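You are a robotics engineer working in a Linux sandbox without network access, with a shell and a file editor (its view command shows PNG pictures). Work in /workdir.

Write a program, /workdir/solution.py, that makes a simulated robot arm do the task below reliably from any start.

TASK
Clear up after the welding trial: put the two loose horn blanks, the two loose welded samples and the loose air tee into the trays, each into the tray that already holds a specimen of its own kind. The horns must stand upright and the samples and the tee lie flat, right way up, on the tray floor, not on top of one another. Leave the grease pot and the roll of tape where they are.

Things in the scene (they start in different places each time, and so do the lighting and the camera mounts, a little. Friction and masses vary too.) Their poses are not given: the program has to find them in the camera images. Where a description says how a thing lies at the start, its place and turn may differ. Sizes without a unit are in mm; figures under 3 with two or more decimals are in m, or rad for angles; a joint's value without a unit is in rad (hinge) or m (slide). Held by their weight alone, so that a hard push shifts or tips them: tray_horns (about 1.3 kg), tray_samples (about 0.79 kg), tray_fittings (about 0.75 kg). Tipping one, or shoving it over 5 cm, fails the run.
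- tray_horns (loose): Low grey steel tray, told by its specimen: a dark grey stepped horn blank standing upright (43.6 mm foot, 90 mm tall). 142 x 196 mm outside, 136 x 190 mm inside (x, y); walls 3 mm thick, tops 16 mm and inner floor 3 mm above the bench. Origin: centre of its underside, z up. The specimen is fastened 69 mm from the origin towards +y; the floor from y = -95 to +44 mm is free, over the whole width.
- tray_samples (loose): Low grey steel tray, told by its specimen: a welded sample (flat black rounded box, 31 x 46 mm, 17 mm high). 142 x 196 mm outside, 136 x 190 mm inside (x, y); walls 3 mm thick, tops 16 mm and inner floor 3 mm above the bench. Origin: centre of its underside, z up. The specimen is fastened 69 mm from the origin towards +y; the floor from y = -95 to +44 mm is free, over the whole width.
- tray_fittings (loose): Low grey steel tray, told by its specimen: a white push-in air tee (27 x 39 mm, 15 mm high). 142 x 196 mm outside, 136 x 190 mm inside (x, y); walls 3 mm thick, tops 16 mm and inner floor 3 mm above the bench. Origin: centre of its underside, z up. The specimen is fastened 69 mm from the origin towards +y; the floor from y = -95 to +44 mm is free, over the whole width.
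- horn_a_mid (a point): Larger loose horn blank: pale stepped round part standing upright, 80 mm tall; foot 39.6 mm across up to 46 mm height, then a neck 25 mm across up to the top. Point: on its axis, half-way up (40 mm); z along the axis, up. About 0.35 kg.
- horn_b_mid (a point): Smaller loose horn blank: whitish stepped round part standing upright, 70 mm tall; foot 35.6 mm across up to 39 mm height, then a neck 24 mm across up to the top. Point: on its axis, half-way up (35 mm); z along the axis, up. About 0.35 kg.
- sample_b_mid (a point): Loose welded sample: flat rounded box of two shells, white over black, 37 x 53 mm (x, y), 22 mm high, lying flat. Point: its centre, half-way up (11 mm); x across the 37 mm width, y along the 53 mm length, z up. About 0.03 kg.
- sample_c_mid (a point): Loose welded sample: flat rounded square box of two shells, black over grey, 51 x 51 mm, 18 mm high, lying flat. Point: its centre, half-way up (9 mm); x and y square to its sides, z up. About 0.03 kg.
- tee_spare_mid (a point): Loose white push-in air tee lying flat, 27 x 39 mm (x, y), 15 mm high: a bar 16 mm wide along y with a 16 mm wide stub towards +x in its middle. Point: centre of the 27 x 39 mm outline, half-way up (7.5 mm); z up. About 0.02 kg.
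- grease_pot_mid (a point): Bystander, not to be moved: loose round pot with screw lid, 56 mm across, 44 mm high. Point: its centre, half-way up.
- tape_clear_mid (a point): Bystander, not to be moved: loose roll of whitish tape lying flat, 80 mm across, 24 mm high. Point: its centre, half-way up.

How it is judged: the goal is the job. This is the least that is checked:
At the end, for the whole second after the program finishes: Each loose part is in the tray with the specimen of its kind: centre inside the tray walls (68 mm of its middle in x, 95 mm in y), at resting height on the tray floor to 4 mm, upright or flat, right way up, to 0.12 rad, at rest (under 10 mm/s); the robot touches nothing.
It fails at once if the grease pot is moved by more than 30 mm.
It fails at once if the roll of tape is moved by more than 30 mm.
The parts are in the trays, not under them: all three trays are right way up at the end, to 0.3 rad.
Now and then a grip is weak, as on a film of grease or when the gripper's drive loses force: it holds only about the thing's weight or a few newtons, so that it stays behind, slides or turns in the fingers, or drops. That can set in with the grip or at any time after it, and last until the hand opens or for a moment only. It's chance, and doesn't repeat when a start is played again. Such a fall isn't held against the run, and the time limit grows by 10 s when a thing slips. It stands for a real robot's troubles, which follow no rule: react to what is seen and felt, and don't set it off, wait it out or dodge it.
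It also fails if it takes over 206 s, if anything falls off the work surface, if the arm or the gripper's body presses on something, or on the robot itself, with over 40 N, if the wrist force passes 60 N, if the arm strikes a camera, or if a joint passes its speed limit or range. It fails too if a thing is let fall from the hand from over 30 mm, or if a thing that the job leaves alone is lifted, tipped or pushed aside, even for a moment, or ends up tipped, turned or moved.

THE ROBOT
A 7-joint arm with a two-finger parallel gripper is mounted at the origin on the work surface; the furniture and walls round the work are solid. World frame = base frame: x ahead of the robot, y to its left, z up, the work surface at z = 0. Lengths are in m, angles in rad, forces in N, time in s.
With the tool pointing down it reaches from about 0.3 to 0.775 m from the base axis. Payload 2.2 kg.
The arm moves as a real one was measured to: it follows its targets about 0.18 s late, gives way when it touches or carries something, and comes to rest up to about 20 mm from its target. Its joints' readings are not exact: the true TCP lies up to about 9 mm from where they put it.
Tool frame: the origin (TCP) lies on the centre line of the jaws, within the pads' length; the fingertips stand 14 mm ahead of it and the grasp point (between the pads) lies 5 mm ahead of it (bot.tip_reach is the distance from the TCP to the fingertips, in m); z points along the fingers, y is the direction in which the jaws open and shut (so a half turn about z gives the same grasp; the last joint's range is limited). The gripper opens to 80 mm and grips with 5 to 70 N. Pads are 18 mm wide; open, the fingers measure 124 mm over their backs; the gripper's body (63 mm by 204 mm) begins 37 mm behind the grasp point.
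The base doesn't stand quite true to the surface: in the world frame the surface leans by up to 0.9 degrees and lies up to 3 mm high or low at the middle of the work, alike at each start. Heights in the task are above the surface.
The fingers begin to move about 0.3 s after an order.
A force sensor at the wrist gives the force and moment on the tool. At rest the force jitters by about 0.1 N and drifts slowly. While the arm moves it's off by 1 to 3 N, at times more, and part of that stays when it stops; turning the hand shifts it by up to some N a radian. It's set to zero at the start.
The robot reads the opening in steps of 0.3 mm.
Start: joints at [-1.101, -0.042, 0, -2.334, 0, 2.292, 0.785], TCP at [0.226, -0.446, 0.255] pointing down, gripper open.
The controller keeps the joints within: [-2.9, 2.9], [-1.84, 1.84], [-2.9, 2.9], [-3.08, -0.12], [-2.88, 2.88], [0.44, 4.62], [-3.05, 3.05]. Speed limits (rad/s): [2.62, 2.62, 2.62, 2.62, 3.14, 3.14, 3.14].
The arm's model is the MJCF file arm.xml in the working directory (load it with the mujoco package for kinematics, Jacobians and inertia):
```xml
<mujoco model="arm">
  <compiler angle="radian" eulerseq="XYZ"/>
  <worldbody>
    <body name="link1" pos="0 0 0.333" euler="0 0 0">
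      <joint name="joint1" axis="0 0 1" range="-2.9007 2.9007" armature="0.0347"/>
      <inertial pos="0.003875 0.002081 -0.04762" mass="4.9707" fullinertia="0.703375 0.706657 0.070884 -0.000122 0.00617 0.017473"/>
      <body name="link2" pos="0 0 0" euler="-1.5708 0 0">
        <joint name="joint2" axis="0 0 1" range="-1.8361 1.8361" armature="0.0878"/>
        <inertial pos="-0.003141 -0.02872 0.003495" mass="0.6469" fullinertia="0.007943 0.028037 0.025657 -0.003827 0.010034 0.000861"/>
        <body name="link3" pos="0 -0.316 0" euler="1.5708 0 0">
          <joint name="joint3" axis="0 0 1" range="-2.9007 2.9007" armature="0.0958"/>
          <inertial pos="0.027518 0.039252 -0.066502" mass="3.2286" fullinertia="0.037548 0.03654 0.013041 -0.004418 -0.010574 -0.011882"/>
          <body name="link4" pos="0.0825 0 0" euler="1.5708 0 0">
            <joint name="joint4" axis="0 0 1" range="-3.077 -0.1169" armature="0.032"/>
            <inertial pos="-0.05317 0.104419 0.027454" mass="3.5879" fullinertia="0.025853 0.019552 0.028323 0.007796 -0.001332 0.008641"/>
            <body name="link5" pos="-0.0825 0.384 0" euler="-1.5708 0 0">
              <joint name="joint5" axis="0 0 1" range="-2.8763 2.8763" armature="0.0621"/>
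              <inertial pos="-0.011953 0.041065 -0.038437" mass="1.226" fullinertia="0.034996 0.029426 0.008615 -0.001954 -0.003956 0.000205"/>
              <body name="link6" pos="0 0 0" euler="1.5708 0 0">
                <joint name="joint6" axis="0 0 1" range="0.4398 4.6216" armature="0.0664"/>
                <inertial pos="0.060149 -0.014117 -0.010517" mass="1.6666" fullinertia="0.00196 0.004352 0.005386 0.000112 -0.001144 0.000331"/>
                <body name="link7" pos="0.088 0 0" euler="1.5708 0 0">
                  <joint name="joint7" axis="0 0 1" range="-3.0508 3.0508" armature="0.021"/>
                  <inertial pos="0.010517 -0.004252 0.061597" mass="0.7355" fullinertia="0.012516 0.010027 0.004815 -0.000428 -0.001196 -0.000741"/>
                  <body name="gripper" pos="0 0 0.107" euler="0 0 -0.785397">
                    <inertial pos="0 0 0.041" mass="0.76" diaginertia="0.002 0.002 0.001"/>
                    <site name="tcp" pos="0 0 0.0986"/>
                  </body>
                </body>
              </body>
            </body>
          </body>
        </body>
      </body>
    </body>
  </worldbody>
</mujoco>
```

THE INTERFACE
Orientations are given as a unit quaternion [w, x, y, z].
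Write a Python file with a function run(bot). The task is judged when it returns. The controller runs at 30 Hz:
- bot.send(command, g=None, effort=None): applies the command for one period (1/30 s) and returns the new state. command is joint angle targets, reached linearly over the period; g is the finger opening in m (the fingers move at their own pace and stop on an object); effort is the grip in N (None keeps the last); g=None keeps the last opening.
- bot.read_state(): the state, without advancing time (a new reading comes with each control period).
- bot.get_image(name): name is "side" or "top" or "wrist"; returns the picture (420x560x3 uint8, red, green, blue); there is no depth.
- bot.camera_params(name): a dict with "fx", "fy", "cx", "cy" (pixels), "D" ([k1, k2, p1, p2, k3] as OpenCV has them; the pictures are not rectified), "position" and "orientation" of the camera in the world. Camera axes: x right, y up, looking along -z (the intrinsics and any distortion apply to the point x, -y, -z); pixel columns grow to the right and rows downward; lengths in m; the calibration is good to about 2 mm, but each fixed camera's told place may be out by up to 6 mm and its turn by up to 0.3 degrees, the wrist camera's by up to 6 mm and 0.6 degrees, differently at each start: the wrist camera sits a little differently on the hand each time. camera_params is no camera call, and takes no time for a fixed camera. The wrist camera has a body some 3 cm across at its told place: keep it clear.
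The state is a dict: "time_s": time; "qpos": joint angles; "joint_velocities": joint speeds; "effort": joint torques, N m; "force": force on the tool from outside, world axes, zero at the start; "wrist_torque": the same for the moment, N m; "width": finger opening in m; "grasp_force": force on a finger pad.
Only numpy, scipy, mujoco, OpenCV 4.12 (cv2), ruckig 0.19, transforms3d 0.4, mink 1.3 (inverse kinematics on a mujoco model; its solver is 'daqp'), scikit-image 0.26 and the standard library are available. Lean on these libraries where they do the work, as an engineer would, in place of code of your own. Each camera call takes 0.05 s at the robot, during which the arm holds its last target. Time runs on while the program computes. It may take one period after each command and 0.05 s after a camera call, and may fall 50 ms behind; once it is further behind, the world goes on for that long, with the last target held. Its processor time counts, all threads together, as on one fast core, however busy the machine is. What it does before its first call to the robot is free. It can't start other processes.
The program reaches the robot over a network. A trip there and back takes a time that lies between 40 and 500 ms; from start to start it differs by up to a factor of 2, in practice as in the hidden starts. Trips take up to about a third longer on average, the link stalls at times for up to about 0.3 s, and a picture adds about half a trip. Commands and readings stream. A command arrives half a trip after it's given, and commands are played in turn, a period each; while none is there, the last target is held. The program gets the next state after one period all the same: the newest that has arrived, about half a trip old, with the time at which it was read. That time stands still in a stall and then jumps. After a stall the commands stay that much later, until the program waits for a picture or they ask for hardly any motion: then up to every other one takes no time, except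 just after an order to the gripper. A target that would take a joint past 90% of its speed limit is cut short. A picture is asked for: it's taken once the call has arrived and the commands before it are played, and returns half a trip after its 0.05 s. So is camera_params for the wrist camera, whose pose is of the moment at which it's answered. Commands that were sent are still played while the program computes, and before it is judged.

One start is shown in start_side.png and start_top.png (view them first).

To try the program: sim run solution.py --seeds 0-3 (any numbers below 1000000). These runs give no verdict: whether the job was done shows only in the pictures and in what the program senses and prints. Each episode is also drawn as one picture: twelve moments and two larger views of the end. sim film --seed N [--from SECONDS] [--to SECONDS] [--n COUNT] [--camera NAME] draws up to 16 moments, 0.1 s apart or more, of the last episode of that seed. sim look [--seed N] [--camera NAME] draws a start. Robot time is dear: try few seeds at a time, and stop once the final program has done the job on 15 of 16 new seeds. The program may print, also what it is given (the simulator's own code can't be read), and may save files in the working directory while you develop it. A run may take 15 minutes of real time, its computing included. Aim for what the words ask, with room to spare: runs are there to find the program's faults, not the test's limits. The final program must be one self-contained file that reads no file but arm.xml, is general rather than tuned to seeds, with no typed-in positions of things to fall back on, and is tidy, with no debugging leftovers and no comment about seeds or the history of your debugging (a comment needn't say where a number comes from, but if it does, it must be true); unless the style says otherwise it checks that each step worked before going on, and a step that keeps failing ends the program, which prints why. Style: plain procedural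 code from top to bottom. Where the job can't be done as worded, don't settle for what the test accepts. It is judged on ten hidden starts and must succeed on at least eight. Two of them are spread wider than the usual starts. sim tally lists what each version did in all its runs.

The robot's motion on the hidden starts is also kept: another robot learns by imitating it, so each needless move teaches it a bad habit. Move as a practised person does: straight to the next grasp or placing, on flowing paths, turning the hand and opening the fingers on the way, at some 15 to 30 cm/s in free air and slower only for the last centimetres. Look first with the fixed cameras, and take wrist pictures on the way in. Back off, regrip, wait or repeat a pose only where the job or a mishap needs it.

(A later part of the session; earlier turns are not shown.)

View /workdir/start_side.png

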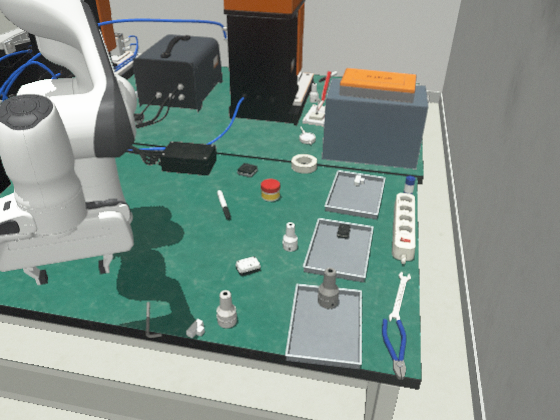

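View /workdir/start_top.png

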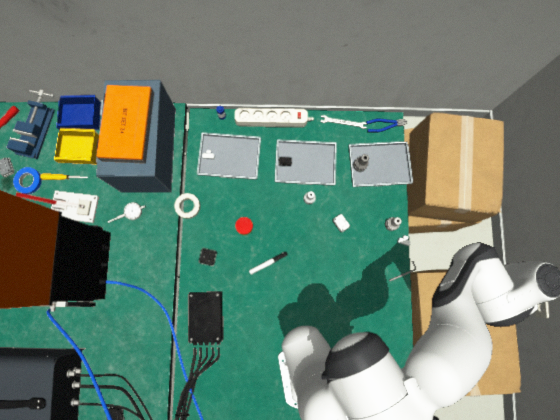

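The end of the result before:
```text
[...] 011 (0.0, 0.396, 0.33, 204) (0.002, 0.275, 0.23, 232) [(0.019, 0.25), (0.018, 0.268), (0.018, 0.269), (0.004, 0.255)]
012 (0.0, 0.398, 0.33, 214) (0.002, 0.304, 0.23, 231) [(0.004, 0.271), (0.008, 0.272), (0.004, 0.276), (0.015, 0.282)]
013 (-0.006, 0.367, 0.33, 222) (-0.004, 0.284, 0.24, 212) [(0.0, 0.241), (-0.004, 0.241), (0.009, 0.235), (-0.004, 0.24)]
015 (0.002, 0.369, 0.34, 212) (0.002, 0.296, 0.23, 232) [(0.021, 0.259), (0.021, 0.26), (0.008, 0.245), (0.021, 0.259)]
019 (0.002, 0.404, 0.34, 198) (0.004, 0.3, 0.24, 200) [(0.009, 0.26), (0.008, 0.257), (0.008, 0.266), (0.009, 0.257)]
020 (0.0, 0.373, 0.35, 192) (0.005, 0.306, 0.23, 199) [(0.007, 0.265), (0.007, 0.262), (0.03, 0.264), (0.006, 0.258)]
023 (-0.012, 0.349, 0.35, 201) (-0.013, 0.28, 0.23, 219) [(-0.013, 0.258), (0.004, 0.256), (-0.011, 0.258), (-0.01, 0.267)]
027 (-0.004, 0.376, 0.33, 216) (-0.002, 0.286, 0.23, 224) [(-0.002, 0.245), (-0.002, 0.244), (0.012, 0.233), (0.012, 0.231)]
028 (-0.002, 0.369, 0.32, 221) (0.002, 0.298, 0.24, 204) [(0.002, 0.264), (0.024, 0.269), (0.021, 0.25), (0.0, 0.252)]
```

```bash
cd /workdir && PYTHONPATH=dev python - <<'EOF'
from ed import *
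rep("""    grey = (np.abs(red - green) < 0.08 * (red + green)) & (green > 50)
""","""    grey = (green > 0.85 * red) & (green < 1.4 * red) & (green > 50)
""")
save()
EOF
OMP_NUM_THREADS=1 python dev/t_photo.py; OMP_NUM_THREADS=1 python dev/t4.py 1 2>&1 | tail -36
```

```text
000 [190 202 200] dark:0 dark.75:0 bright:6 warm:1 cool:7 warm2:STOP(the top camera does not show three trays) cool2:6
001 [166 169 170] dark:1 dark.75:0 bright:4 warm:7 cool:6 warm2:157 cool2:5
002 [186 192 198] dark:157 dark.75:1 bright:0 warm:8 cool:155 warm2:284 cool2:155
003 [169 185 180] dark:1 dark.75:0 bright:1 warm:470 cool:1 warm2:472 cool2:1
004 [186 185 189] dark:1 dark.75:0 bright:4 warm:1 cool:STOP(the top camera does not show three trays) warm2:1 cool2:3
005 [176 187 188] dark:1 dark.75:0 bright:4 warm:1 cool:3 warm2:1 cool2:3
006 [174 187 194] dark:STOP(the top camera does not show three trays) dark.75:STOP(the top camera does not show three trays) bright:7 warm:534 cool:5 warm2:157 cool2:6
007 [199 210 213] dark:1 dark.75:1 bright:1 warm:1 cool:2 warm2:2 cool2:2
008 [172 169 163] dark:0 dark.75:0 bright:0 warm:0 cool:1 warm2:STOP(the top camera does not show three trays) cool2:1
009 [166 174 172] dark:7 dark.75:7 bright:1 warm:8 cool:STOP(the top camera does not show three trays) warm2:472 cool2:STOP(the fixed cameras do not show sample_c)
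010 [156 171 174] dark:517 dark.75:0 bright:STOP(the top camera does not show three trays) warm:157 cool:STOP(the top camera does not show three trays) warm2:465 cool2:2
011 [194 202 208] dark:1 dark.75:0 bright:2 warm:5 cool:2 warm2:STOP(the top camera does not show three trays) cool2:3
012 [208 213 220] dark:1 dark.75:0 bright:2 warm:2 cool:1 warm2:2 cool2:5
013 [179 192 188] dark:0 dark.75:0 bright:STOP(the top camera does not show three trays) warm:7 cool:346 warm2:282 cool2:1
015 [183 201 199] dark:0 dark.75:0 bright:4 warm:4 cool:7 warm2:STOP(the top camera does not show three trays) cool2:1
019 [185 192 195] dark:3 dark.75:0 bright:3 warm:3 cool:7 warm2:1 cool2:6
020 [173 194 191] dark:1 dark.75:1 bright:0 warm:0 cool:1 warm2:1 cool2:1
023 [173 183 169] dark:0 dark.75:0 bright:0 warm:2 cool:STOP(the top camera does not show three trays) warm2:4 cool2:3
027 [174 186 185] dark:4 dark.75:0 bright:3 warm:4 cool:4 warm2:3 cool2:4
028 [169 185 180] dark:0 dark.75:1 bright:STOP(the top camera does not show three trays) warm:2 cool:7 warm2:2 cool2:6
001 [np.float64(0.81), np.float64(0.43)] tray 0.85 part 0.72 d 7.7 1.0 1.0 1.0 1.0 1.0
002 [np.float64(0.55), np.float64(0.49)] tray 0.51 part 0.92 d 26.8 1.0 1.0 1.0 1.0 0.98
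003 [np.float64(1.34), np.float64(0.37)] tray 0.73 part 0.82 d 1.5 1.0 0.99 1.0 1.0 1.0
004 [np.float64(1.2), np.float64(0.2)] tray 0.85 part 0.67 d 1.8 1.0 1.0 1.0 1.0 1.0
005 [np.float64(0.99), np.float64(0.36)] tray 0.79 part 0.86 d 6.4 1.0 1.0 1.0 1.0 1.0
006 [np.float64(1.09), np.float64(0.45)] tray 0.72 part 0.78 d 1.5 1.0 1.0 1.0 1.0 1.0
007 [np.float64(1.41), np.float64(0.46)] tray 0.81 part 0.91 d 1.3 1.0 1.0 1.0 1.0 1.0
008 [np.float64(1.33), np.float64(0.47)] tray 0.79 part 0.87 d 0.9 1.0 1.0 1.0 1.0 1.0
009 [np.float64(1.21), np.float64(0.46)] tray 0.76 part 0.93 d 6.8 1.0 1.0 0.98 1.0 1.0
010 [np.float64(0.95), np.float64(0.24)] tray 0.72 part 0.72 d 3.5 1.0 1.0 1.0 1.0 1.0
011 [np.float64(1.13), np.float64(0.35)] tray 0.75 part 0.76 d 6.9 1.0 1.0 1.0 1.0 1.0
012 [np.float64(1.22), np.float64(0.53)] tray 0.81 part 0.86 d 1.5 1.0
013 [np.float64(1.04), np.float64(0.47)] tray 0.74 part 0.92 d 7.7 1.0
014 [np.float64(1.04), np.float64(0.47)] tray 0.74 part 0.92 d 7.7 1.0 1.0
015 [np.float64(1.3), np.float64(0.44)] tray 0.75 part 0.87 d 0.2 1.0 1.0
016 [np.float64(1.22), np.float64(0.53)] tray 0.81 part 0.86 d 0.3 1.0 1.0 1.0 1.0 1.0
017 [np.float64(1.04), np.float64(0.47)] tray 0.74 part 0.92 d 7.7 1.0
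018 [np.float64(1.3), np.float64(0.44)] tray 0.75 part 0.87 d 0.2 1.0
019 [np.float64(1.31), np.float64(0.39)] tray 0.8 part 0.8 d 0.2 1.0 1.0 1.0 0.98
020 [np.float64(0.98), np.float64(0.37)] tray 0.81 part 0.77 d 0.2 0.99 0.97 1.0 1.0 0.98
021 [np.float64(1.04), np.float64(0.47)] tray 0.74 part 0.92 d 7.7 1.0 1.0 1.0 1.0 1.0
022 [np.float64(1.31), np.float64(0.39)] tray 0.8 part 0.8 d 0.2 1.0 1.0 1.0 1.0 1.0
023 [np.float64(1.01), np.float64(0.36)] tray 0.78 part 0.77 d 0.1 1.0 1.0
024 [np.float64(1.3), np.float64(0.44)] tray 0.75 part 0.87 d 0.2 1.0 1.0 1.0 1.0 1.0
025 [np.float64(1.01), np.float64(0.36)] tray 0.78 part 0.77 d 0.1 1.0 1.0 1.0 1.0 1.0
026 [np.float64(0.98), np.float64(0.37)] tray 0.81 part 0.77 d 0.2 0.99 1.0
027 [np.float64(1.05), np.float64(0.4)] tray 0.85 part 0.8 d 0.1 1.0 1.0 1.0 1.0 0.98
028 [np.float64(0.88), np.float64(0.4)] tray 0.81 part 0.82 d 0.3 1.0 1.0 1.0 1.0 1.0
horn_a [-0.246  0.399] [0.839 0.455] [2.131 1.154]
horn_b [0.678 0.419] [0.662 0.463] [2.112 1.15 ]
sample_b [-0.374  0.816] [0.858 1.014] [1.793 2.431]
sample_c [0.013 0.645] [0.557 0.618] [0.838 1.583]
tee [-0.536  0.121] [0.747 0.138] [1.656 0.426]
```

```bash
cd /workdir && cat > dev/t_tr.py <<'EOF'
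import sys; sys.path[:0]=['.','dev']
from show import *; import solution as S
rows=[]
for k,g in (('002',[1,1,1]),('006',[.75]*3),('010',[1.35]*3),('009',[.92,1,1.08])):
    L=pickle.load(open(glob.glob(f'data/run_{k}*')[0],'rb')); im,lens=L['fixed']['top'][0][:2]
    im=np.clip(im*np.array(g),0,255).astype(np.uint8)
    top=S.make_view(im,lens,lens['position'],S.camera_axes(lens),S.FIXED_EDGES)
    m=S.bench_map(top,top.image,.01); red,green,_=cv2.split(m.astype(np.float32))
    a=(green>0.85*red)&(green<1.4*red)&(green>50); b=(np.abs(red-green)<0.08*(red+green))&(green>50)
    rows.append(np.hstack([m[...,::-1],np.dstack([a*255]*3),np.dstack([b*255]*3)]).astype(np.uint8))
cv2.imwrite('dev/m.png',cv2.resize(np.vstack(rows),None,fx=2,fy=2,interpolation=cv2.INTER_NEAREST))
EOF
python dev/t_tr.py
```

View /workdir/dev/m.png

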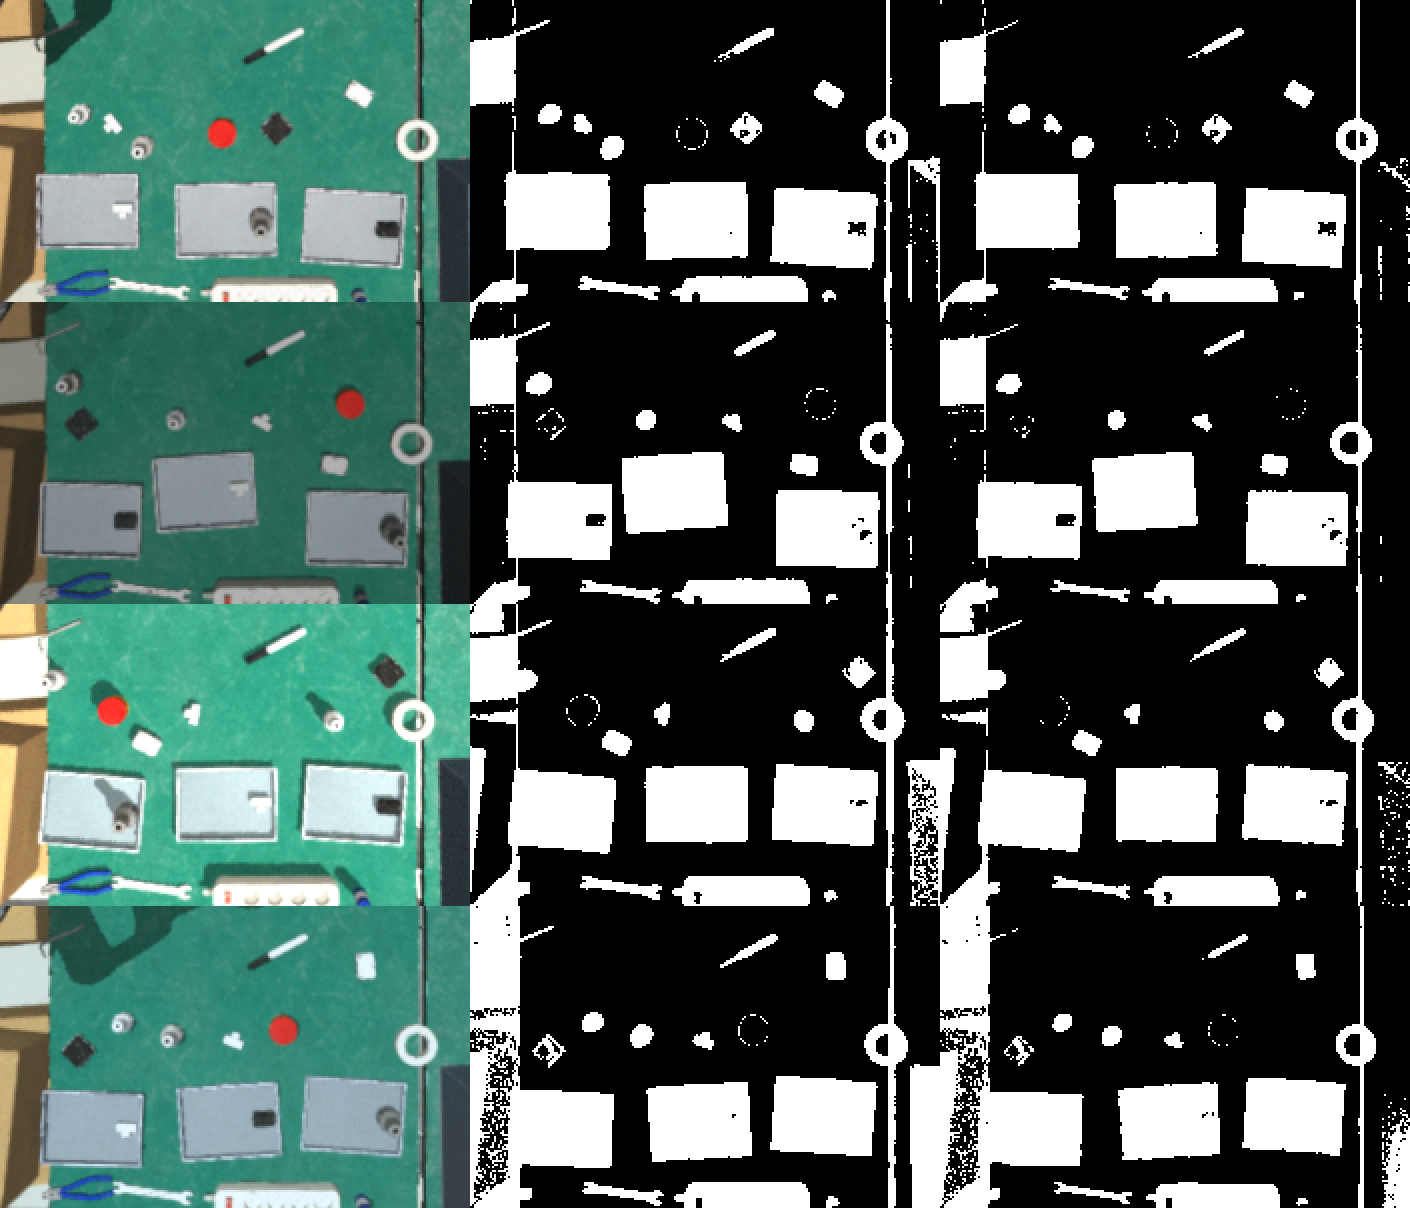

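```bash
cd /workdir && cat > dev/t_tr2.py <<'EOF'
import sys; sys.path[:0]=['.','dev']
from show import *; from solution import *
np.set_printoptions(precision=3,suppress=True)
for k,g in (('002',[1,1,1]),('006',[.75]*3),('010',[1.35]*3),('009',[.92,1,1.08]),('003',[1.08,1,.9])):
    L=pickle.load(open(glob.glob(f'data/run_{k}*')[0],'rb')); im,lens=L['fixed']['top'][0][:2]
    im=np.clip(im*np.array(g),0,255).astype(np.uint8)
    top=make_view(im,lens,lens['position'],camera_axes(lens),FIXED_EDGES)
    print(k,[t for t in L['scene0'].trays.values()])
    red, green, _ = cv2.split(bench_map(top, top.image, 10 * MM).astype(np.float32))
    grey=(green>0.85*red)&(green<1.4*red)&(green>50)
    yaws = np.arange(-np.pi / 2, np.pi / 2, 0.1)
    depths = (box_distance(KERNEL @ turn(yaw)[:2, :2], TRAY_HALF) for yaw in yaws)
    responses = np.array([match(grey, depth < 0, (depth > 0) & (depth < 12 * MM)) for depth in depths])
    for cell in peaks(responses.max(0), 4, 0.14):
        y=yaws[responses[:, cell[0], cell[1]].argmax()]
        pose, s0 = search([top], TRAY_SHAPE, np.r_[BENCH[cell], 0, 0], 12 * MM, 3 * MM, y+np.linspace(-0.12, 0.12, 7))
        pose, score = refine([top], TRAY_SHAPE, pose, [3 * MM, 3 * MM, 0, 0.03])
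        print('  ',BENCH[cell],round(y,2),responses.max(0)[cell],pose,s0,score)
EOF
python dev/t_tr2.py
```

```text
002 [array([0.64 , 0.027, 0.   , 0.024]), array([ 0.655,  0.287,  0.   , -0.071]), array([ 0.622, -0.243,  0.   , -0.003])]
   [0.652 0.284] -0.07 0.62345165 [ 0.655  0.283  0.    -0.067] 0.9192910194396973 0.8170533776283264
   [0.636 0.032] 0.03 0.62115043 [0.64  0.026 0.    0.029] 0.8767721056938171 0.8066823482513428
   [ 0.628 -0.212] -1.57 0.5645729 [ 0.644 -0.217  0.    -1.579] 0.3912709951400757 0.5129292011260986
   [ 0.32  -0.364] -1.57 0.4397687 [ 0.325 -0.38   0.    -1.508] 0.13910485804080963 0.14548300206661224
006 [array([ 0.654,  0.294,  0.   , -0.02 ]), array([ 0.58 , -0.015,  0.   ,  0.077]), array([ 0.638, -0.239,  0.   , -0.033])]
   [ 0.58  -0.012] 0.13 0.6313959 [ 0.58  -0.015  0.     0.076] 0.8077464699745178 0.7165740132331848
   [0.652 0.292] 0.03 0.6175037 [ 0.653  0.295  0.    -0.022] 0.8821426033973694 0.7714781165122986
   [ 0.616 -0.276] 1.53 0.54437846 [ 0.61  -0.272  0.     1.536] 0.371255487203598 0.3780093193054199
   [ 0.328 -0.34 ] 0.23 0.50354505 [ 0.343 -0.341  0.     0.133] 0.18271462619304657 0.18802054226398468
010 [array([0.598, 0.028, 0.   , 0.018]), array([ 0.597,  0.284,  0.   , -0.071]), array([ 0.61 , -0.232,  0.   , -0.099])]
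   [0.596 0.032] 0.03 0.6554307 [ 0.6    0.028  0.    -0.005] 0.8523044586181641 0.8641101717948914
   [ 0.296 -0.352] -1.57 0.6404682 [ 0.289 -0.369  0.    -1.508] 0.16807685792446136 0.18742966651916504
   [0.596 0.284] -0.07 0.61442643 [ 0.601  0.284  0.    -0.073] 0.9096624255180359 0.8664882779121399
   [ 0.612 -0.24 ] -0.07 0.5861423 [ 0.614 -0.234  0.    -0.099] 0.7804729342460632 0.7221717238426208
009 [array([ 0.62 ,  0.287,  0.   , -0.074]), array([0.631, 0.034, 0.   , 0.067]), array([ 0.646, -0.238,  0.   , -0.033])]
   [0.616 0.284] -0.07 0.7172284 [ 0.619  0.285  0.    -0.078] 0.9555697441101074 0.842862606048584
   [0.628 0.036] 0.03 0.7139494 [0.63  0.041 0.    0.069] 0.8909150958061218 0.845637321472168
   [ 0.296 -0.352] -1.57 0.5950002 [ 0.299 -0.365  0.    -1.487] 0.16282109916210175 0.1654580682516098
   [ 0.644 -0.232] -0.07 0.5673438 [ 0.645 -0.235  0.    -0.034] 0.8118688464164734 0.7736470699310303
003 [array([ 0.65 ,  0.265,  0.   , -0.069]), array([ 0.564,  0.026,  0.   , -0.086]), array([ 0.632, -0.237,  0.   , -0.082])]
   [ 0.628 -0.24 ] -0.07 0.5981048 [ 0.631 -0.236  0.    -0.095] 0.8032212257385254 0.7025895118713379
   [0.632 0.236] 1.53 0.56382763 [0.623 0.239 0.    1.497] 0.5496893525123596 0.5284239649772644
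   [0.564 0.024] -0.07 0.5628408 [ 0.564  0.026  0.    -0.091] 0.792975127696991 0.7481653094291687
   [ 0.332 -0.336] 0.23 0.45440146 [ 0.345 -0.335  0.     0.136] 0.22174829244613647 0.22303764522075653
```

```bash
cd /workdir && PYTHONPATH=dev python - <<'EOF'
from ed import *
between("""    responses = np.array([match(grey""","def align_side_camera",'''    responses = np.array([match(grey, depth < 0, abs(depth - 14 * MM) < 6 * MM) for depth in depths])
    fits = []
    for cell in peaks(responses.max(0), 5, 0.14):
        near = yaws[responses[:, cell[0], cell[1]].argmax()] + np.linspace(-0.15, 0.15, 9)
        pose, _ = search([top], TRAY_SHAPE, np.r_[BENCH[cell], 0, 0], 15 * MM, 3 * MM, near)
        fits.append(refine([top], TRAY_SHAPE, pose, [3 * MM, 3 * MM, 0, 0.03]))
    poses, scores = zip(*sorted(fits, key=lambda fit: -fit[1])[:3])
    if min(scores) < 0.45:
        raise Stop("the top camera does not show three trays")
    return poses


''')
save()
EOF
OMP_NUM_THREADS=1 python dev/t_photo.py; sed -i 's/(depth > 0) & (depth < 12 \* MM)/abs(depth-.014)<.006/' dev/t_tr2.py; python dev/t_tr2.py
```

```text
000 [190 200 197] dark:0 dark.75:0 bright:0 warm:1 cool:7 warm2:6 cool2:6
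001 [166 169 170] dark:0 dark.75:0 bright:4 warm:7 cool:5 warm2:7 cool2:5
002 [186 192 198] dark:1 dark.75:1 bright:0 warm:8 cool:2 warm2:8 cool2:7
003 [169 185 180] dark:0 dark.75:0 bright:1 warm:1 cool:1 warm2:1 cool2:1
004 [186 185 189] dark:0 dark.75:0 bright:4 warm:1 cool:3 warm2:1 cool2:3
005 [179 189 191] dark:0 dark.75:1 bright:1 warm:5 cool:1 warm2:6 cool2:3
006 [174 187 194] dark:7 dark.75:7 bright:5 warm:4 cool:7 warm2:6 cool2:4
007 [199 210 213] dark:1 dark.75:1 bright:3 warm:3 cool:2 warm2:3 cool2:2
008 [172 169 163] dark:1 dark.75:0 bright:0 warm:0 cool:1 warm2:3 cool2:1
009 [166 174 172] dark:0 dark.75:0 bright:2 warm:8 cool:3 warm2:8 cool2:STOP(the fixed cameras do not show sample_c)
010 [156 171 174] dark:4 dark.75:1 bright:9 warm:9 cool:9 warm2:9 cool2:9
011 [194 202 208] dark:1 dark.75:0 bright:3 warm:5 cool:1 warm2:5 cool2:3
012 [208 213 220] dark:0 dark.75:0 bright:2 warm:2 cool:1 warm2:2 cool2:5
013 [178 191 188] dark:1 dark.75:0 bright:1 warm:8 cool:7 warm2:8 cool2:7
015 [183 201 199] dark:0 dark.75:0 bright:4 warm:3 cool:7 warm2:1 cool2:1
019 [185 192 195] dark:3 dark.75:3 bright:3 warm:3 cool:7 warm2:1 cool2:6
020 [173 194 191] dark:1 dark.75:1 bright:0 warm:0 cool:1 warm2:1 cool2:1
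023 [173 183 169] dark:0 dark.75:0 bright:0 warm:1 cool:1 warm2:4 cool2:2
027 [174 186 185] dark:4 dark.75:0 bright:3 warm:4 cool:4 warm2:3 cool2:4
028 [169 185 180] dark:0 dark.75:0 bright:1 warm:2 cool:7 warm2:2 cool2:6
002 [array([0.64 , 0.027, 0.   , 0.024]), array([ 0.655,  0.287,  0.   , -0.071]), array([ 0.622, -0.243,  0.   , -0.003])]
   [0.636 0.032] 0.03 0.99942756 [0.64  0.026 0.    0.029] 0.8767721056938171 0.8066823482513428
   [ 0.62  -0.248] 0.03 0.98780483 [ 0.623 -0.243  0.    -0.007] 0.7401737570762634 0.7295295596122742
   [0.652 0.284] -0.07 0.97363895 [ 0.655  0.283  0.    -0.067] 0.9192910194396973 0.8170533776283264
   [ 0.32  -0.352] 1.33 0.44540802 [ 0.318 -0.369  0.     1.337] 0.09889329224824905 0.10085181146860123
006 [array([ 0.654,  0.294,  0.   , -0.02 ]), array([ 0.58 , -0.015,  0.   ,  0.077]), array([ 0.638, -0.239,  0.   , -0.033])]
   [ 0.58  -0.012] 0.03 0.9971379 [ 0.58  -0.016  0.     0.079] 0.8070246577262878 0.716145932674408
   [0.652 0.292] 0.03 0.98454493 [ 0.653  0.295  0.    -0.022] 0.8821426033973694 0.7714781165122986
   [ 0.636 -0.244] 0.03 0.95224065 [ 0.637 -0.239  0.    -0.035] 0.7685747146606445 0.7753505110740662
   [ 0.328 -0.336] 0.23 0.5108945 [ 0.343 -0.342  0.     0.133] 0.18466897308826447 0.18801109492778778
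010 [array([0.598, 0.028, 0.   , 0.018]), array([ 0.597,  0.284,  0.   , -0.071]), array([ 0.61 , -0.232,  0.   , -0.099])]
   [0.6   0.032] 0.03 1.0 [ 0.599  0.028  0.    -0.005] 0.8570370674133301 0.8646030426025391
   [0.6   0.288] -0.07 0.9908309 [ 0.601  0.284  0.    -0.073] 0.909874439239502 0.866762638092041
   [ 0.612 -0.24 ] -0.07 0.9772727 [ 0.614 -0.234  0.    -0.099] 0.7804729342460632 0.7221717238426208
   [ 0.292 -0.352] -1.57 0.6384911 [ 0.288 -0.37   0.    -1.503] 0.17461639642715454 0.18863053619861603
009 [array([ 0.62 ,  0.287,  0.   , -0.074]), array([0.631, 0.034, 0.   , 0.067]), array([ 0.646, -0.238,  0.   , -0.033])]
   [0.616 0.284] -0.07 1.0 [ 0.619  0.285  0.    -0.078] 0.9555697441101074 0.842862606048584
   [0.628 0.036] 0.03 0.9948483 [0.63  0.041 0.    0.069] 0.8909150958061218 0.8456372618675232
   [ 0.644 -0.24 ] -0.07 0.8583916 [ 0.645 -0.237  0.    -0.055] 0.8140457272529602 0.7718576788902283
   [ 0.296 -0.356] -1.57 0.65251786 [ 0.299 -0.365  0.    -1.489] 0.17018765211105347 0.1652376800775528
003 [array([ 0.65 ,  0.265,  0.   , -0.069]), array([ 0.564,  0.026,  0.   , -0.086]), array([ 0.632, -0.237,  0.   , -0.082])]
   [0.648 0.268] -0.07 1.0 [ 0.65   0.264  0.    -0.067] 0.8555865287780762 0.8239582180976868
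   [ 0.628 -0.24 ] -0.07 0.98836434 [ 0.631 -0.236  0.    -0.095] 0.8032212257385254 0.7025895118713379
   [0.564 0.028] -0.07 0.9673352 [ 0.564  0.026  0.    -0.091] 0.8018843531608582 0.7478859424591064
   [ 0.32  -0.352] 1.23 0.45885956 [ 0.304 -0.364  0.     1.165] 0.1408899575471878 0.1505567580461502
```

```bash
cd /workdir && sim look --seed 200 --camera top; sim look --help 2>&1 | head; ls data | grep -v run_ | head -40; python - <<'EOF'
import sys; sys.path[:0]=['.','dev']
from show import *
for f in sorted(glob.glob('data/run_*'))[:8]:
    L=pickle.load(open(f,'rb'))
    print([ (np.round(L['fixed'][n][0][1]['position'],3),np.round(L['fixed'][n][0][1]['orientation'],3)) for n in ('top','side')])
EOF
```

```bash
cd /workdir && cat > dev/t_photo2.py <<'EOF'
exec(open('dev/t_photo.py').read().split('fs=')[0])
np.set_printoptions(precision=1,suppress=True)
for k in ('000','006','010','013','009'):
    L=pickle.load(open(glob.glob(f'data/run_{k}*')[0],'rb')); o=S.survey(B(L,[1,1,1]))
    s=S.survey(B(L,G['warm']))
    print(k,[(s.trays[n]-o.trays[n])[[0,1,3]]*[1e3,1e3,100] for n in s.trays],[(a.pose-b.pose)[:2]*1e3 for a,b in zip(s.parts,o.parts)],abs(s.bystanders-o.bystanders).max())
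EOF
OMP_NUM_THREADS=1 python dev/t_photo2.py
```

```text
picture: /workdir/pics/look_30.png
usage: sim look [-h] [--seed SEED] [--camera CAMERA]

options:
  -h, --help       show this help message and exit
  --seed SEED
  --camera CAMERA
cap_0.pkl
cap_1.pkl
cap_2.pkl
cap_3.pkl
cap_4.pkl
cap_5.pkl
cap_6.pkl
cap_7.pkl
exp_0.pkl
look_side_0.png
look_side_1.png
look_side_10.png
look_side_11.png
look_side_2.png
look_side_3.png
look_side_4.png
look_side_5.png
look_side_6.png
look_side_7.png
look_side_8.png
look_side_9.png
look_top_0.png
look_top_1.png
look_top_10.png
look_top_11.png
look_top_2.png
look_top_3.png
look_top_4.png
look_top_5.png
look_top_6.png
look_top_7.png
look_top_8.png
look_top_9.png
[(array([0.238, 0.119, 1.351]), array([ 0.705,  0.064, -0.066, -0.703])), (array([ 0.662, -0.966,  0.8  ]), array([0.882, 0.463, 0.051, 0.072]))]
[(array([0.238, 0.108, 1.347]), array([-0.698, -0.054,  0.059,  0.711])), (array([ 0.68 , -0.961,  0.823]), array([0.888, 0.449, 0.051, 0.085]))]
[(array([0.239, 0.1  , 1.37 ]), array([-0.7  , -0.059,  0.058,  0.709])), (array([ 0.662, -0.969,  0.815]), array([0.884, 0.459, 0.035, 0.086]))]
[(array([0.224, 0.101, 1.376]), array([-0.694, -0.065,  0.062,  0.715])), (array([ 0.685, -0.966,  0.818]), array([0.88 , 0.466, 0.049, 0.075]))]
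[(array([0.214, 0.107, 1.373]), array([-0.697, -0.066,  0.069,  0.711])), (array([ 0.691, -0.972,  0.809]), array([0.879, 0.466, 0.056, 0.082]))]
[(array([0.239, 0.117, 1.343]), array([-0.7  , -0.049,  0.069,  0.709])), (array([ 0.664, -0.985,  0.794]), array([0.877, 0.47 , 0.041, 0.09 ]))]
[(array([0.222, 0.088, 1.374]), array([ 0.713,  0.062, -0.061, -0.696])), (array([ 0.665, -0.971,  0.824]), array([0.883, 0.46 , 0.041, 0.08 ]))]
[(array([0.24 , 0.107, 1.343]), array([-0.693, -0.063,  0.068,  0.715])), (array([ 0.669, -0.96 ,  0.824]), array([0.884, 0.458, 0.039, 0.09 ]))]
```

```text
000 [array([ 0.4, -0.2,  0.2]), array([ 0.4,  0.4, -0.7]), array([ 0.2,  0. , -0.2])] [array([0.3, 0. ]), array([0.4, 0. ]), array([ 0.4, -0.2]), array([0.4, 0. ]), array([ 0.2, -0. ])] 0.0
006 [array([ 0.2,  1.1, -0. ]), array([ 0.9,  0. , -0.4]), array([ 0.2,  0.9, -0.6])] [array([1.7, 0.5]), array([1.1, 0.4]), array([-0.2, -0.9]), array([0.6, 0.7]), array([0.7, 1.3])] 0.0040000000000000036
010 [array([ 1.8, -8.8,  2.3]), array([ 0.6,  0. , -0. ]), array([ 0.2, -0.1, -0.2])] [array([ 0.9, -0.1]), array([1.3, 0.3]), array([ 1.5, -0.4]), array([0.6, 0.6]), array([1.4, 0.1])] 0.0
013 [array([ 0.6,  0. , -0.2]), array([ 0. ,  7.5, -1. ]), array([0.6, 0.4, 1.1])] [array([0.4, 1. ]), array([0.4, 0.2]), array([0.5, 0.3]), array([0.6, 0.2]), array([0.8, 1. ])] 0.0
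009 [array([ 0.9, -0.3,  1.6]), array([ 0.7, -8.1, -0.2]), array([0.4, 6.2, 0. ])] [array([-1.2, -0.8]), array([-1.5, -0.5]), array([-0.5,  0.1]), array([-0.9, -0.7]), array([-1.2, -1.2])] 0.0
```

```bash
cd /workdir && cat > dev/t_photo3.py <<'EOF'
exec(open('dev/t_photo.py').read().split('fs=')[0])
T=[]
for k,n in (('010','horns'),('013','samples'),('009','samples'),('009','fittings')):
    L=pickle.load(open(glob.glob(f'data/run_{k}*')[0],'rb')); o=S.survey(B(L,[1,1,1])); s=S.survey(B(L,G['warm']))
    v=o.views['top']; c=S.project(v,o.trays[n][None,:3])[0].astype(int); x0,y0=c[0]-45,c[1]-35
    im=cv2.resize(v.image[y0:y0+70,x0:x0+90],None,fx=8,fy=8,interpolation=cv2.INTER_CUBIC)[...,::-1].copy()
    for sc,col in ((o,(0,0,255)),(s,(255,0,0))):
        p,_=S.outline(v,S.TRAY_SHAPE,sc.trays[n])
        for q in (S.project(v,p)-[x0,y0]+.5)*8: cv2.circle(im,tuple(q.astype(int)),2,col,-1)
    T.append(im); print(k,n,o.trays[n],s.trays[n])
cv2.imwrite('dev/m.png',np.vstack([np.hstack(T[:2]),np.hstack(T[2:])]))
EOF
OMP_NUM_THREADS=1 python dev/t_photo3.py
```

View /workdir/dev/m.png

```text
010 horns [ 0.614 -0.234  0.    -0.101] [ 0.614 -0.234  0.    -0.103]
013 samples [0.609 0.27  0.    0.048] [0.609 0.27  0.    0.046]
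009 samples [0.63  0.041 0.    0.067] [0.631 0.033 0.    0.065]
009 fittings [ 0.645 -0.235  0.    -0.036] [ 0.646 -0.235  0.    -0.02 ]
```

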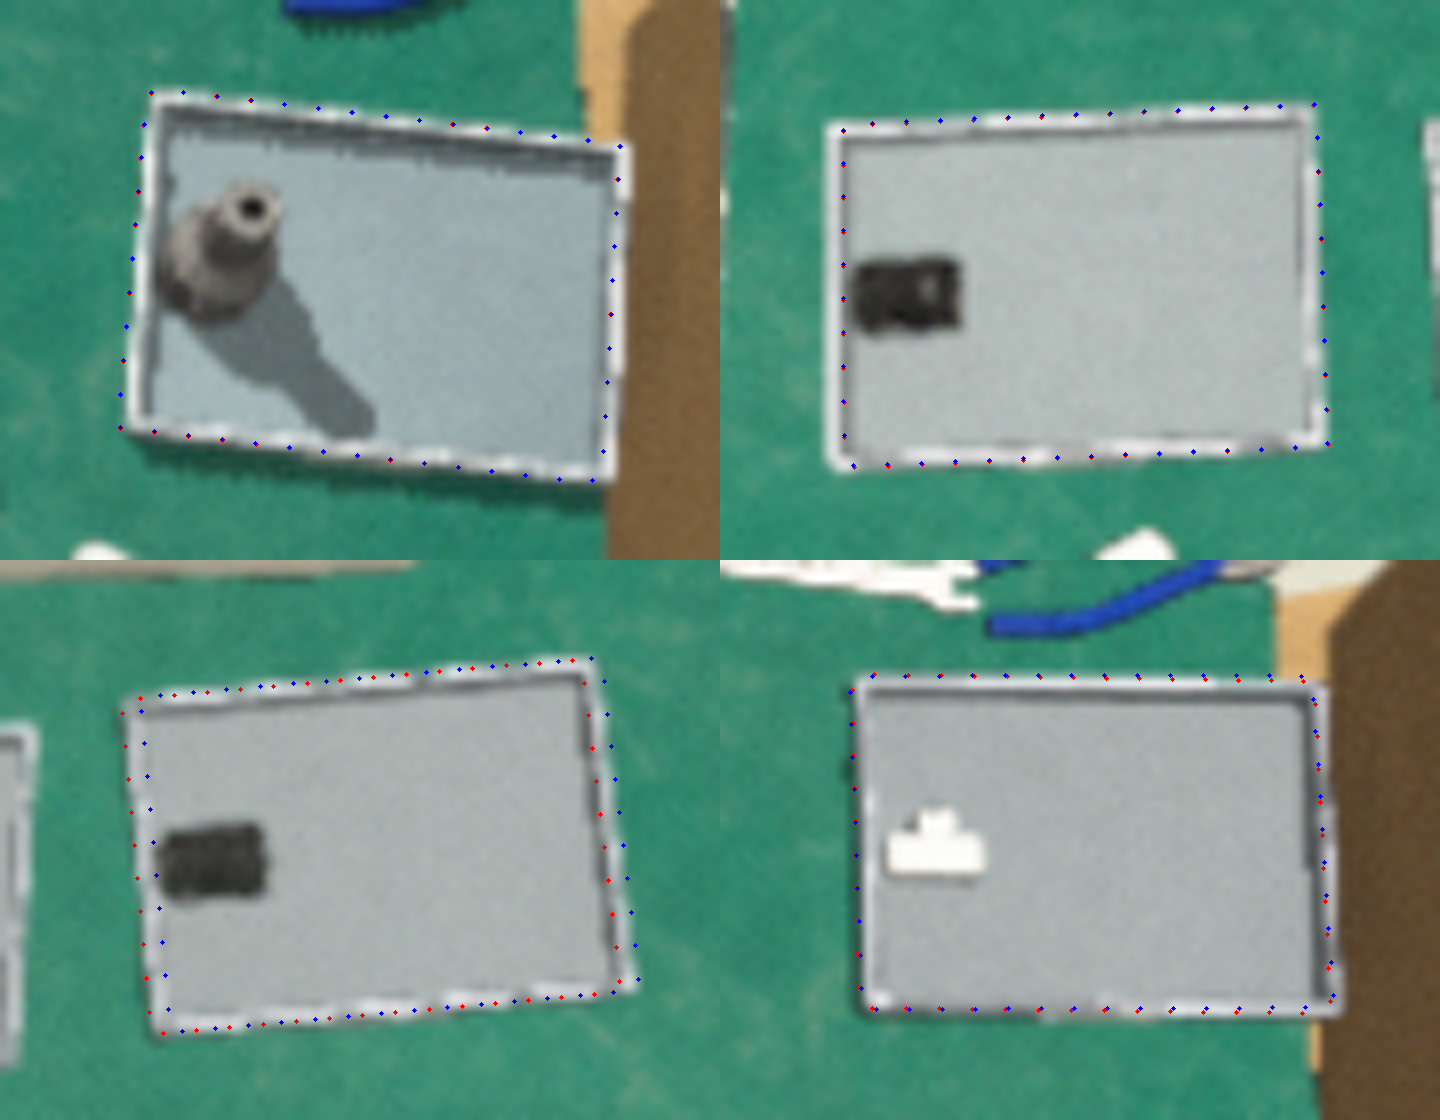

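```bash
cd /workdir && cat > dev/t_photo4.py <<'EOF'
exec(open('dev/t_photo.py').read().split('fs=')[0])
R={}
for k in ('000','002','003','006','008','010','013','009','020','027'):
    L=pickle.load(open(glob.glob(f'data/run_{k}*')[0],'rb')); o=S.survey(B(L,[1,1,1]))
    for cam in ('top','side'):
      for g in (0,2,3,4,5,6,8):
        sh=[S.block(142+g,196+g,16,1,0)]
        for t in o.trays.values():
            p,_=S.search([o.views[cam]],sh,t,.009,.0015,[t[3]]); p,s=S.refine([o.views[cam]],sh,p,[.002,.002,0,.03]); R.setdefault((cam,g),[]).append(s)
for k in R: print(k,round(np.mean(R[k]),3),round(np.min(R[k]),3))
EOF
OMP_NUM_THREADS=1 python dev/t_photo4.py; grep -n TRAY_SHAPE solution.py
```

```text
('top', 0) 0.801 0.724
('top', 2) 0.922 0.829
('top', 3) 0.99 0.846
('top', 4) 1.041 0.856
('top', 5) 1.07 0.877
('top', 6) 1.07 0.873
('top', 8) 0.998 0.819
('side', 0) 0.727 0.639
('side', 2) 0.778 0.633
('side', 3) 0.849 0.651
('side', 4) 0.929 0.775
('side', 5) 0.969 0.853
('side', 6) 0.969 0.829
('side', 8) 0.866 0.602
115:TRAY_SHAPE = [block(142, 196, 16, 1, 0)]
349:        pose, _ = search([top], TRAY_SHAPE, np.r_[BENCH[cell], 0, 0], 15 * MM, 3 * MM, near)
350:        fits.append(refine([top], TRAY_SHAPE, pose, [3 * MM, 3 * MM, 0, 0.03]))
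361:        seen, _ = search([side], TRAY_SHAPE, tray, 27 * MM, 3 * MM, [tray[3]])
362:        seen, _ = refine([side], TRAY_SHAPE, seen, [3 * MM, 3 * MM, 0, 0])
```

```bash
cd /workdir && PYTHONPATH=dev python - <<'EOF'
from ed import *
rep("TRAY_SHAPE = [block(142, 196, 16, 1, 0)]","TRAY_SHAPE = [block(147.5, 201.5, 16, 1, 0)]  # in the pictures the rim looks a little larger than its stated size")
rep("    if min(scores) < 0.45:","    if min(scores) < 0.5:")
save()
EOF
OMP_NUM_THREADS=1 python dev/t_photo.py;  OMP_NUM_THREADS=1 python dev/t4.py 1 2>&1 | sed 's/np.float64//g' | tail -36;  OMP_NUM_THREADS=1 python dev/fake.py 0 2 3 2>&1 | tail -20
```

```text
000 [190 202 200] dark:1 dark.75:0 bright:1 warm:1 cool:1 warm2:1 cool2:1
001 [162 165 167] dark:0 dark.75:0 bright:4 warm:1 cool:1 warm2:1 cool2:1
002 [189 193 199] dark:0 dark.75:0 bright:0 warm:0 cool:0 warm2:0 cool2:1
003 [169 185 180] dark:0 dark.75:0 bright:0 warm:0 cool:0 warm2:1 cool2:0
004 [183 184 187] dark:0 dark.75:0 bright:4 warm:1 cool:0 warm2:0 cool2:1
005 [178 188 188] dark:1 dark.75:1 bright:1 warm:1 cool:0 warm2:1 cool2:1
006 [175 189 198] dark:4 dark.75:4 bright:1 warm:4 cool:4 warm2:4 cool2:4
007 [199 210 213] dark:0 dark.75:0 bright:1 warm:0 cool:0 warm2:1 cool2:1
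008 [176 174 168] dark:1 dark.75:0 bright:1 warm:1 cool:0 warm2:0 cool2:1
009 [166 174 172] dark:0 dark.75:0 bright:1 warm:1 cool:1 warm2:0 cool2:STOP(the fixed cameras do not show sample_c)
010 [151 169 170] dark:4 dark.75:1 bright:1 warm:1 cool:4 warm2:1 cool2:1
011 [194 202 208] dark:0 dark.75:0 bright:1 warm:0 cool:0 warm2:1 cool2:1
012 [207 215 218] dark:0 dark.75:0 bright:1 warm:1 cool:1 warm2:1 cool2:4
013 [183 190 189] dark:1 dark.75:0 bright:0 warm:0 cool:0 warm2:0 cool2:1
015 [183 198 199] dark:2 dark.75:2 bright:2 warm:2 cool:0 warm2:2 cool2:1
019 [185 192 195] dark:0 dark.75:0 bright:1 warm:0 cool:1 warm2:0 cool2:1
020 [172 192 191] dark:1 dark.75:0 bright:0 warm:0 cool:1 warm2:1 cool2:1
023 [169 181 169] dark:1 dark.75:1 bright:1 warm:1 cool:1 warm2:1 cool2:1
027 [173 186 183] dark:4 dark.75:0 bright:0 warm:4 cool:4 warm2:1 cool2:4
028 [172 188 183] dark:1 dark.75:0 bright:0 warm:0 cool:1 warm2:0 cool2:1
001 [(0.88), (0.48)] tray 0.17 part 0.85 d 4.0 1.0 1.0 1.0 1.0 1.0
002 [(1.01), (0.53)] tray 0.14 part 0.86 d 3.6 1.0 1.0 1.0 1.0 0.98
003 [(1.31), (0.36)] tray 0.16 part 0.82 d 3.4 1.0 0.99 1.0 1.0 1.0
004 [(1.26), (0.3)] tray 0.17 part 0.78 d 4.1 1.0 1.0 1.0 1.0 1.0
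005 [(1.02), (0.47)] tray 0.12 part 0.86 d 3.4 1.0 1.0 1.0 1.0 1.0
006 [(1.14), (0.45)] tray 0.16 part 0.9 d 3.8 1.0 1.0 1.0 1.0 1.0
007 [(1.36), (0.43)] tray 0.16 part 0.9 d 1.4 1.0 1.0 1.0 1.0 1.0
008 [(1.15), (0.39)] tray 0.17 part 0.86 d 3.8 1.0 1.0 1.0 1.0 1.0
009 [(1.21), (0.39)] tray 0.17 part 0.93 d 3.9 1.0 1.0 0.98 1.0 1.0
010 [(1.23), (0.34)] tray 0.19 part 0.76 d 4.9 1.0 1.0 1.0 1.0 1.0
011 [(1.24), (0.51)] tray 0.09 part 0.9 d 3.4 1.0 1.0 1.0 1.0 1.0
012 [(1.27), (0.45)] tray 0.14 part 0.91 d 3.0 1.0
013 [(1.13), (0.53)] tray 0.21 part 0.91 d 4.1 1.0
014 [(1.13), (0.53)] tray 0.21 part 0.91 d 4.1 1.0 1.0
015 [(1.29), (0.46)] tray 0.22 part 0.89 d 4.1 1.0 1.0
016 [(1.27), (0.45)] tray 0.14 part 0.91 d 3.7 1.0 1.0 1.0 1.0 1.0
017 [(1.13), (0.53)] tray 0.21 part 0.91 d 4.1 1.0
018 [(1.29), (0.46)] tray 0.22 part 0.89 d 4.1 1.0
019 [(1.24), (0.45)] tray 0.15 part 0.85 d 3.8 1.0 1.0 1.0 0.98
020 [(0.96), (0.39)] tray 0.17 part 0.77 d 4.1 0.99 0.97 1.0 1.0 0.98
021 [(1.13), (0.53)] tray 0.21 part 0.91 d 4.1 1.0 1.0 1.0 1.0 1.0
022 [(1.24), (0.45)] tray 0.15 part 0.85 d 3.8 1.0 1.0 1.0 1.0 1.0
023 [(0.99), (0.38)] tray 0.18 part 0.85 d 3.0 1.0 1.0
024 [(1.29), (0.46)] tray 0.22 part 0.89 d 4.1 1.0 1.0 1.0 1.0 1.0
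025 [(0.99), (0.38)] tray 0.18 part 0.85 d 3.0 1.0 1.0 1.0 1.0 1.0
026 [(0.96), (0.39)] tray 0.17 part 0.77 d 4.1 0.99 1.0
027 [(1.06), (0.43)] tray 0.16 part 0.84 d 4.3 1.0 1.0 1.0 1.0 0.98
028 [(0.9), (0.42)] tray 0.17 part 0.89 d 4.3 1.0 1.0 1.0 1.0 1.0
horn_a [-0.246  0.399] [0.839 0.455] [2.131 1.154]
horn_b [0.678 0.419] [0.662 0.463] [2.112 1.15 ]
sample_b [-0.374  0.816] [0.858 1.014] [1.793 2.431]
sample_c [0.013 0.645] [0.557 0.618] [0.838 1.583]
tee [-0.536  0.121] [0.747 0.138] [1.656 0.426]
All five parts are in their trays.
T 26.40000000000047 cpu 0.98145544 vmax 0.27486886436073604 qd [0.67 1.44 0.21 1.41 0.21 0.97 1.51]
All five parts are in their trays.
T 28.60000000000058 cpu 0.9569691300000001 vmax 0.2834630717020891 qd [0.53 1.22 0.2  1.35 0.23 0.9  1.15]
All five parts are in their trays.
T 25.700000000000436 cpu 0.970699679 vmax 0.3103124761887026 qd [0.56 1.35 0.21 1.47 0.24 0.97 1.44]
```

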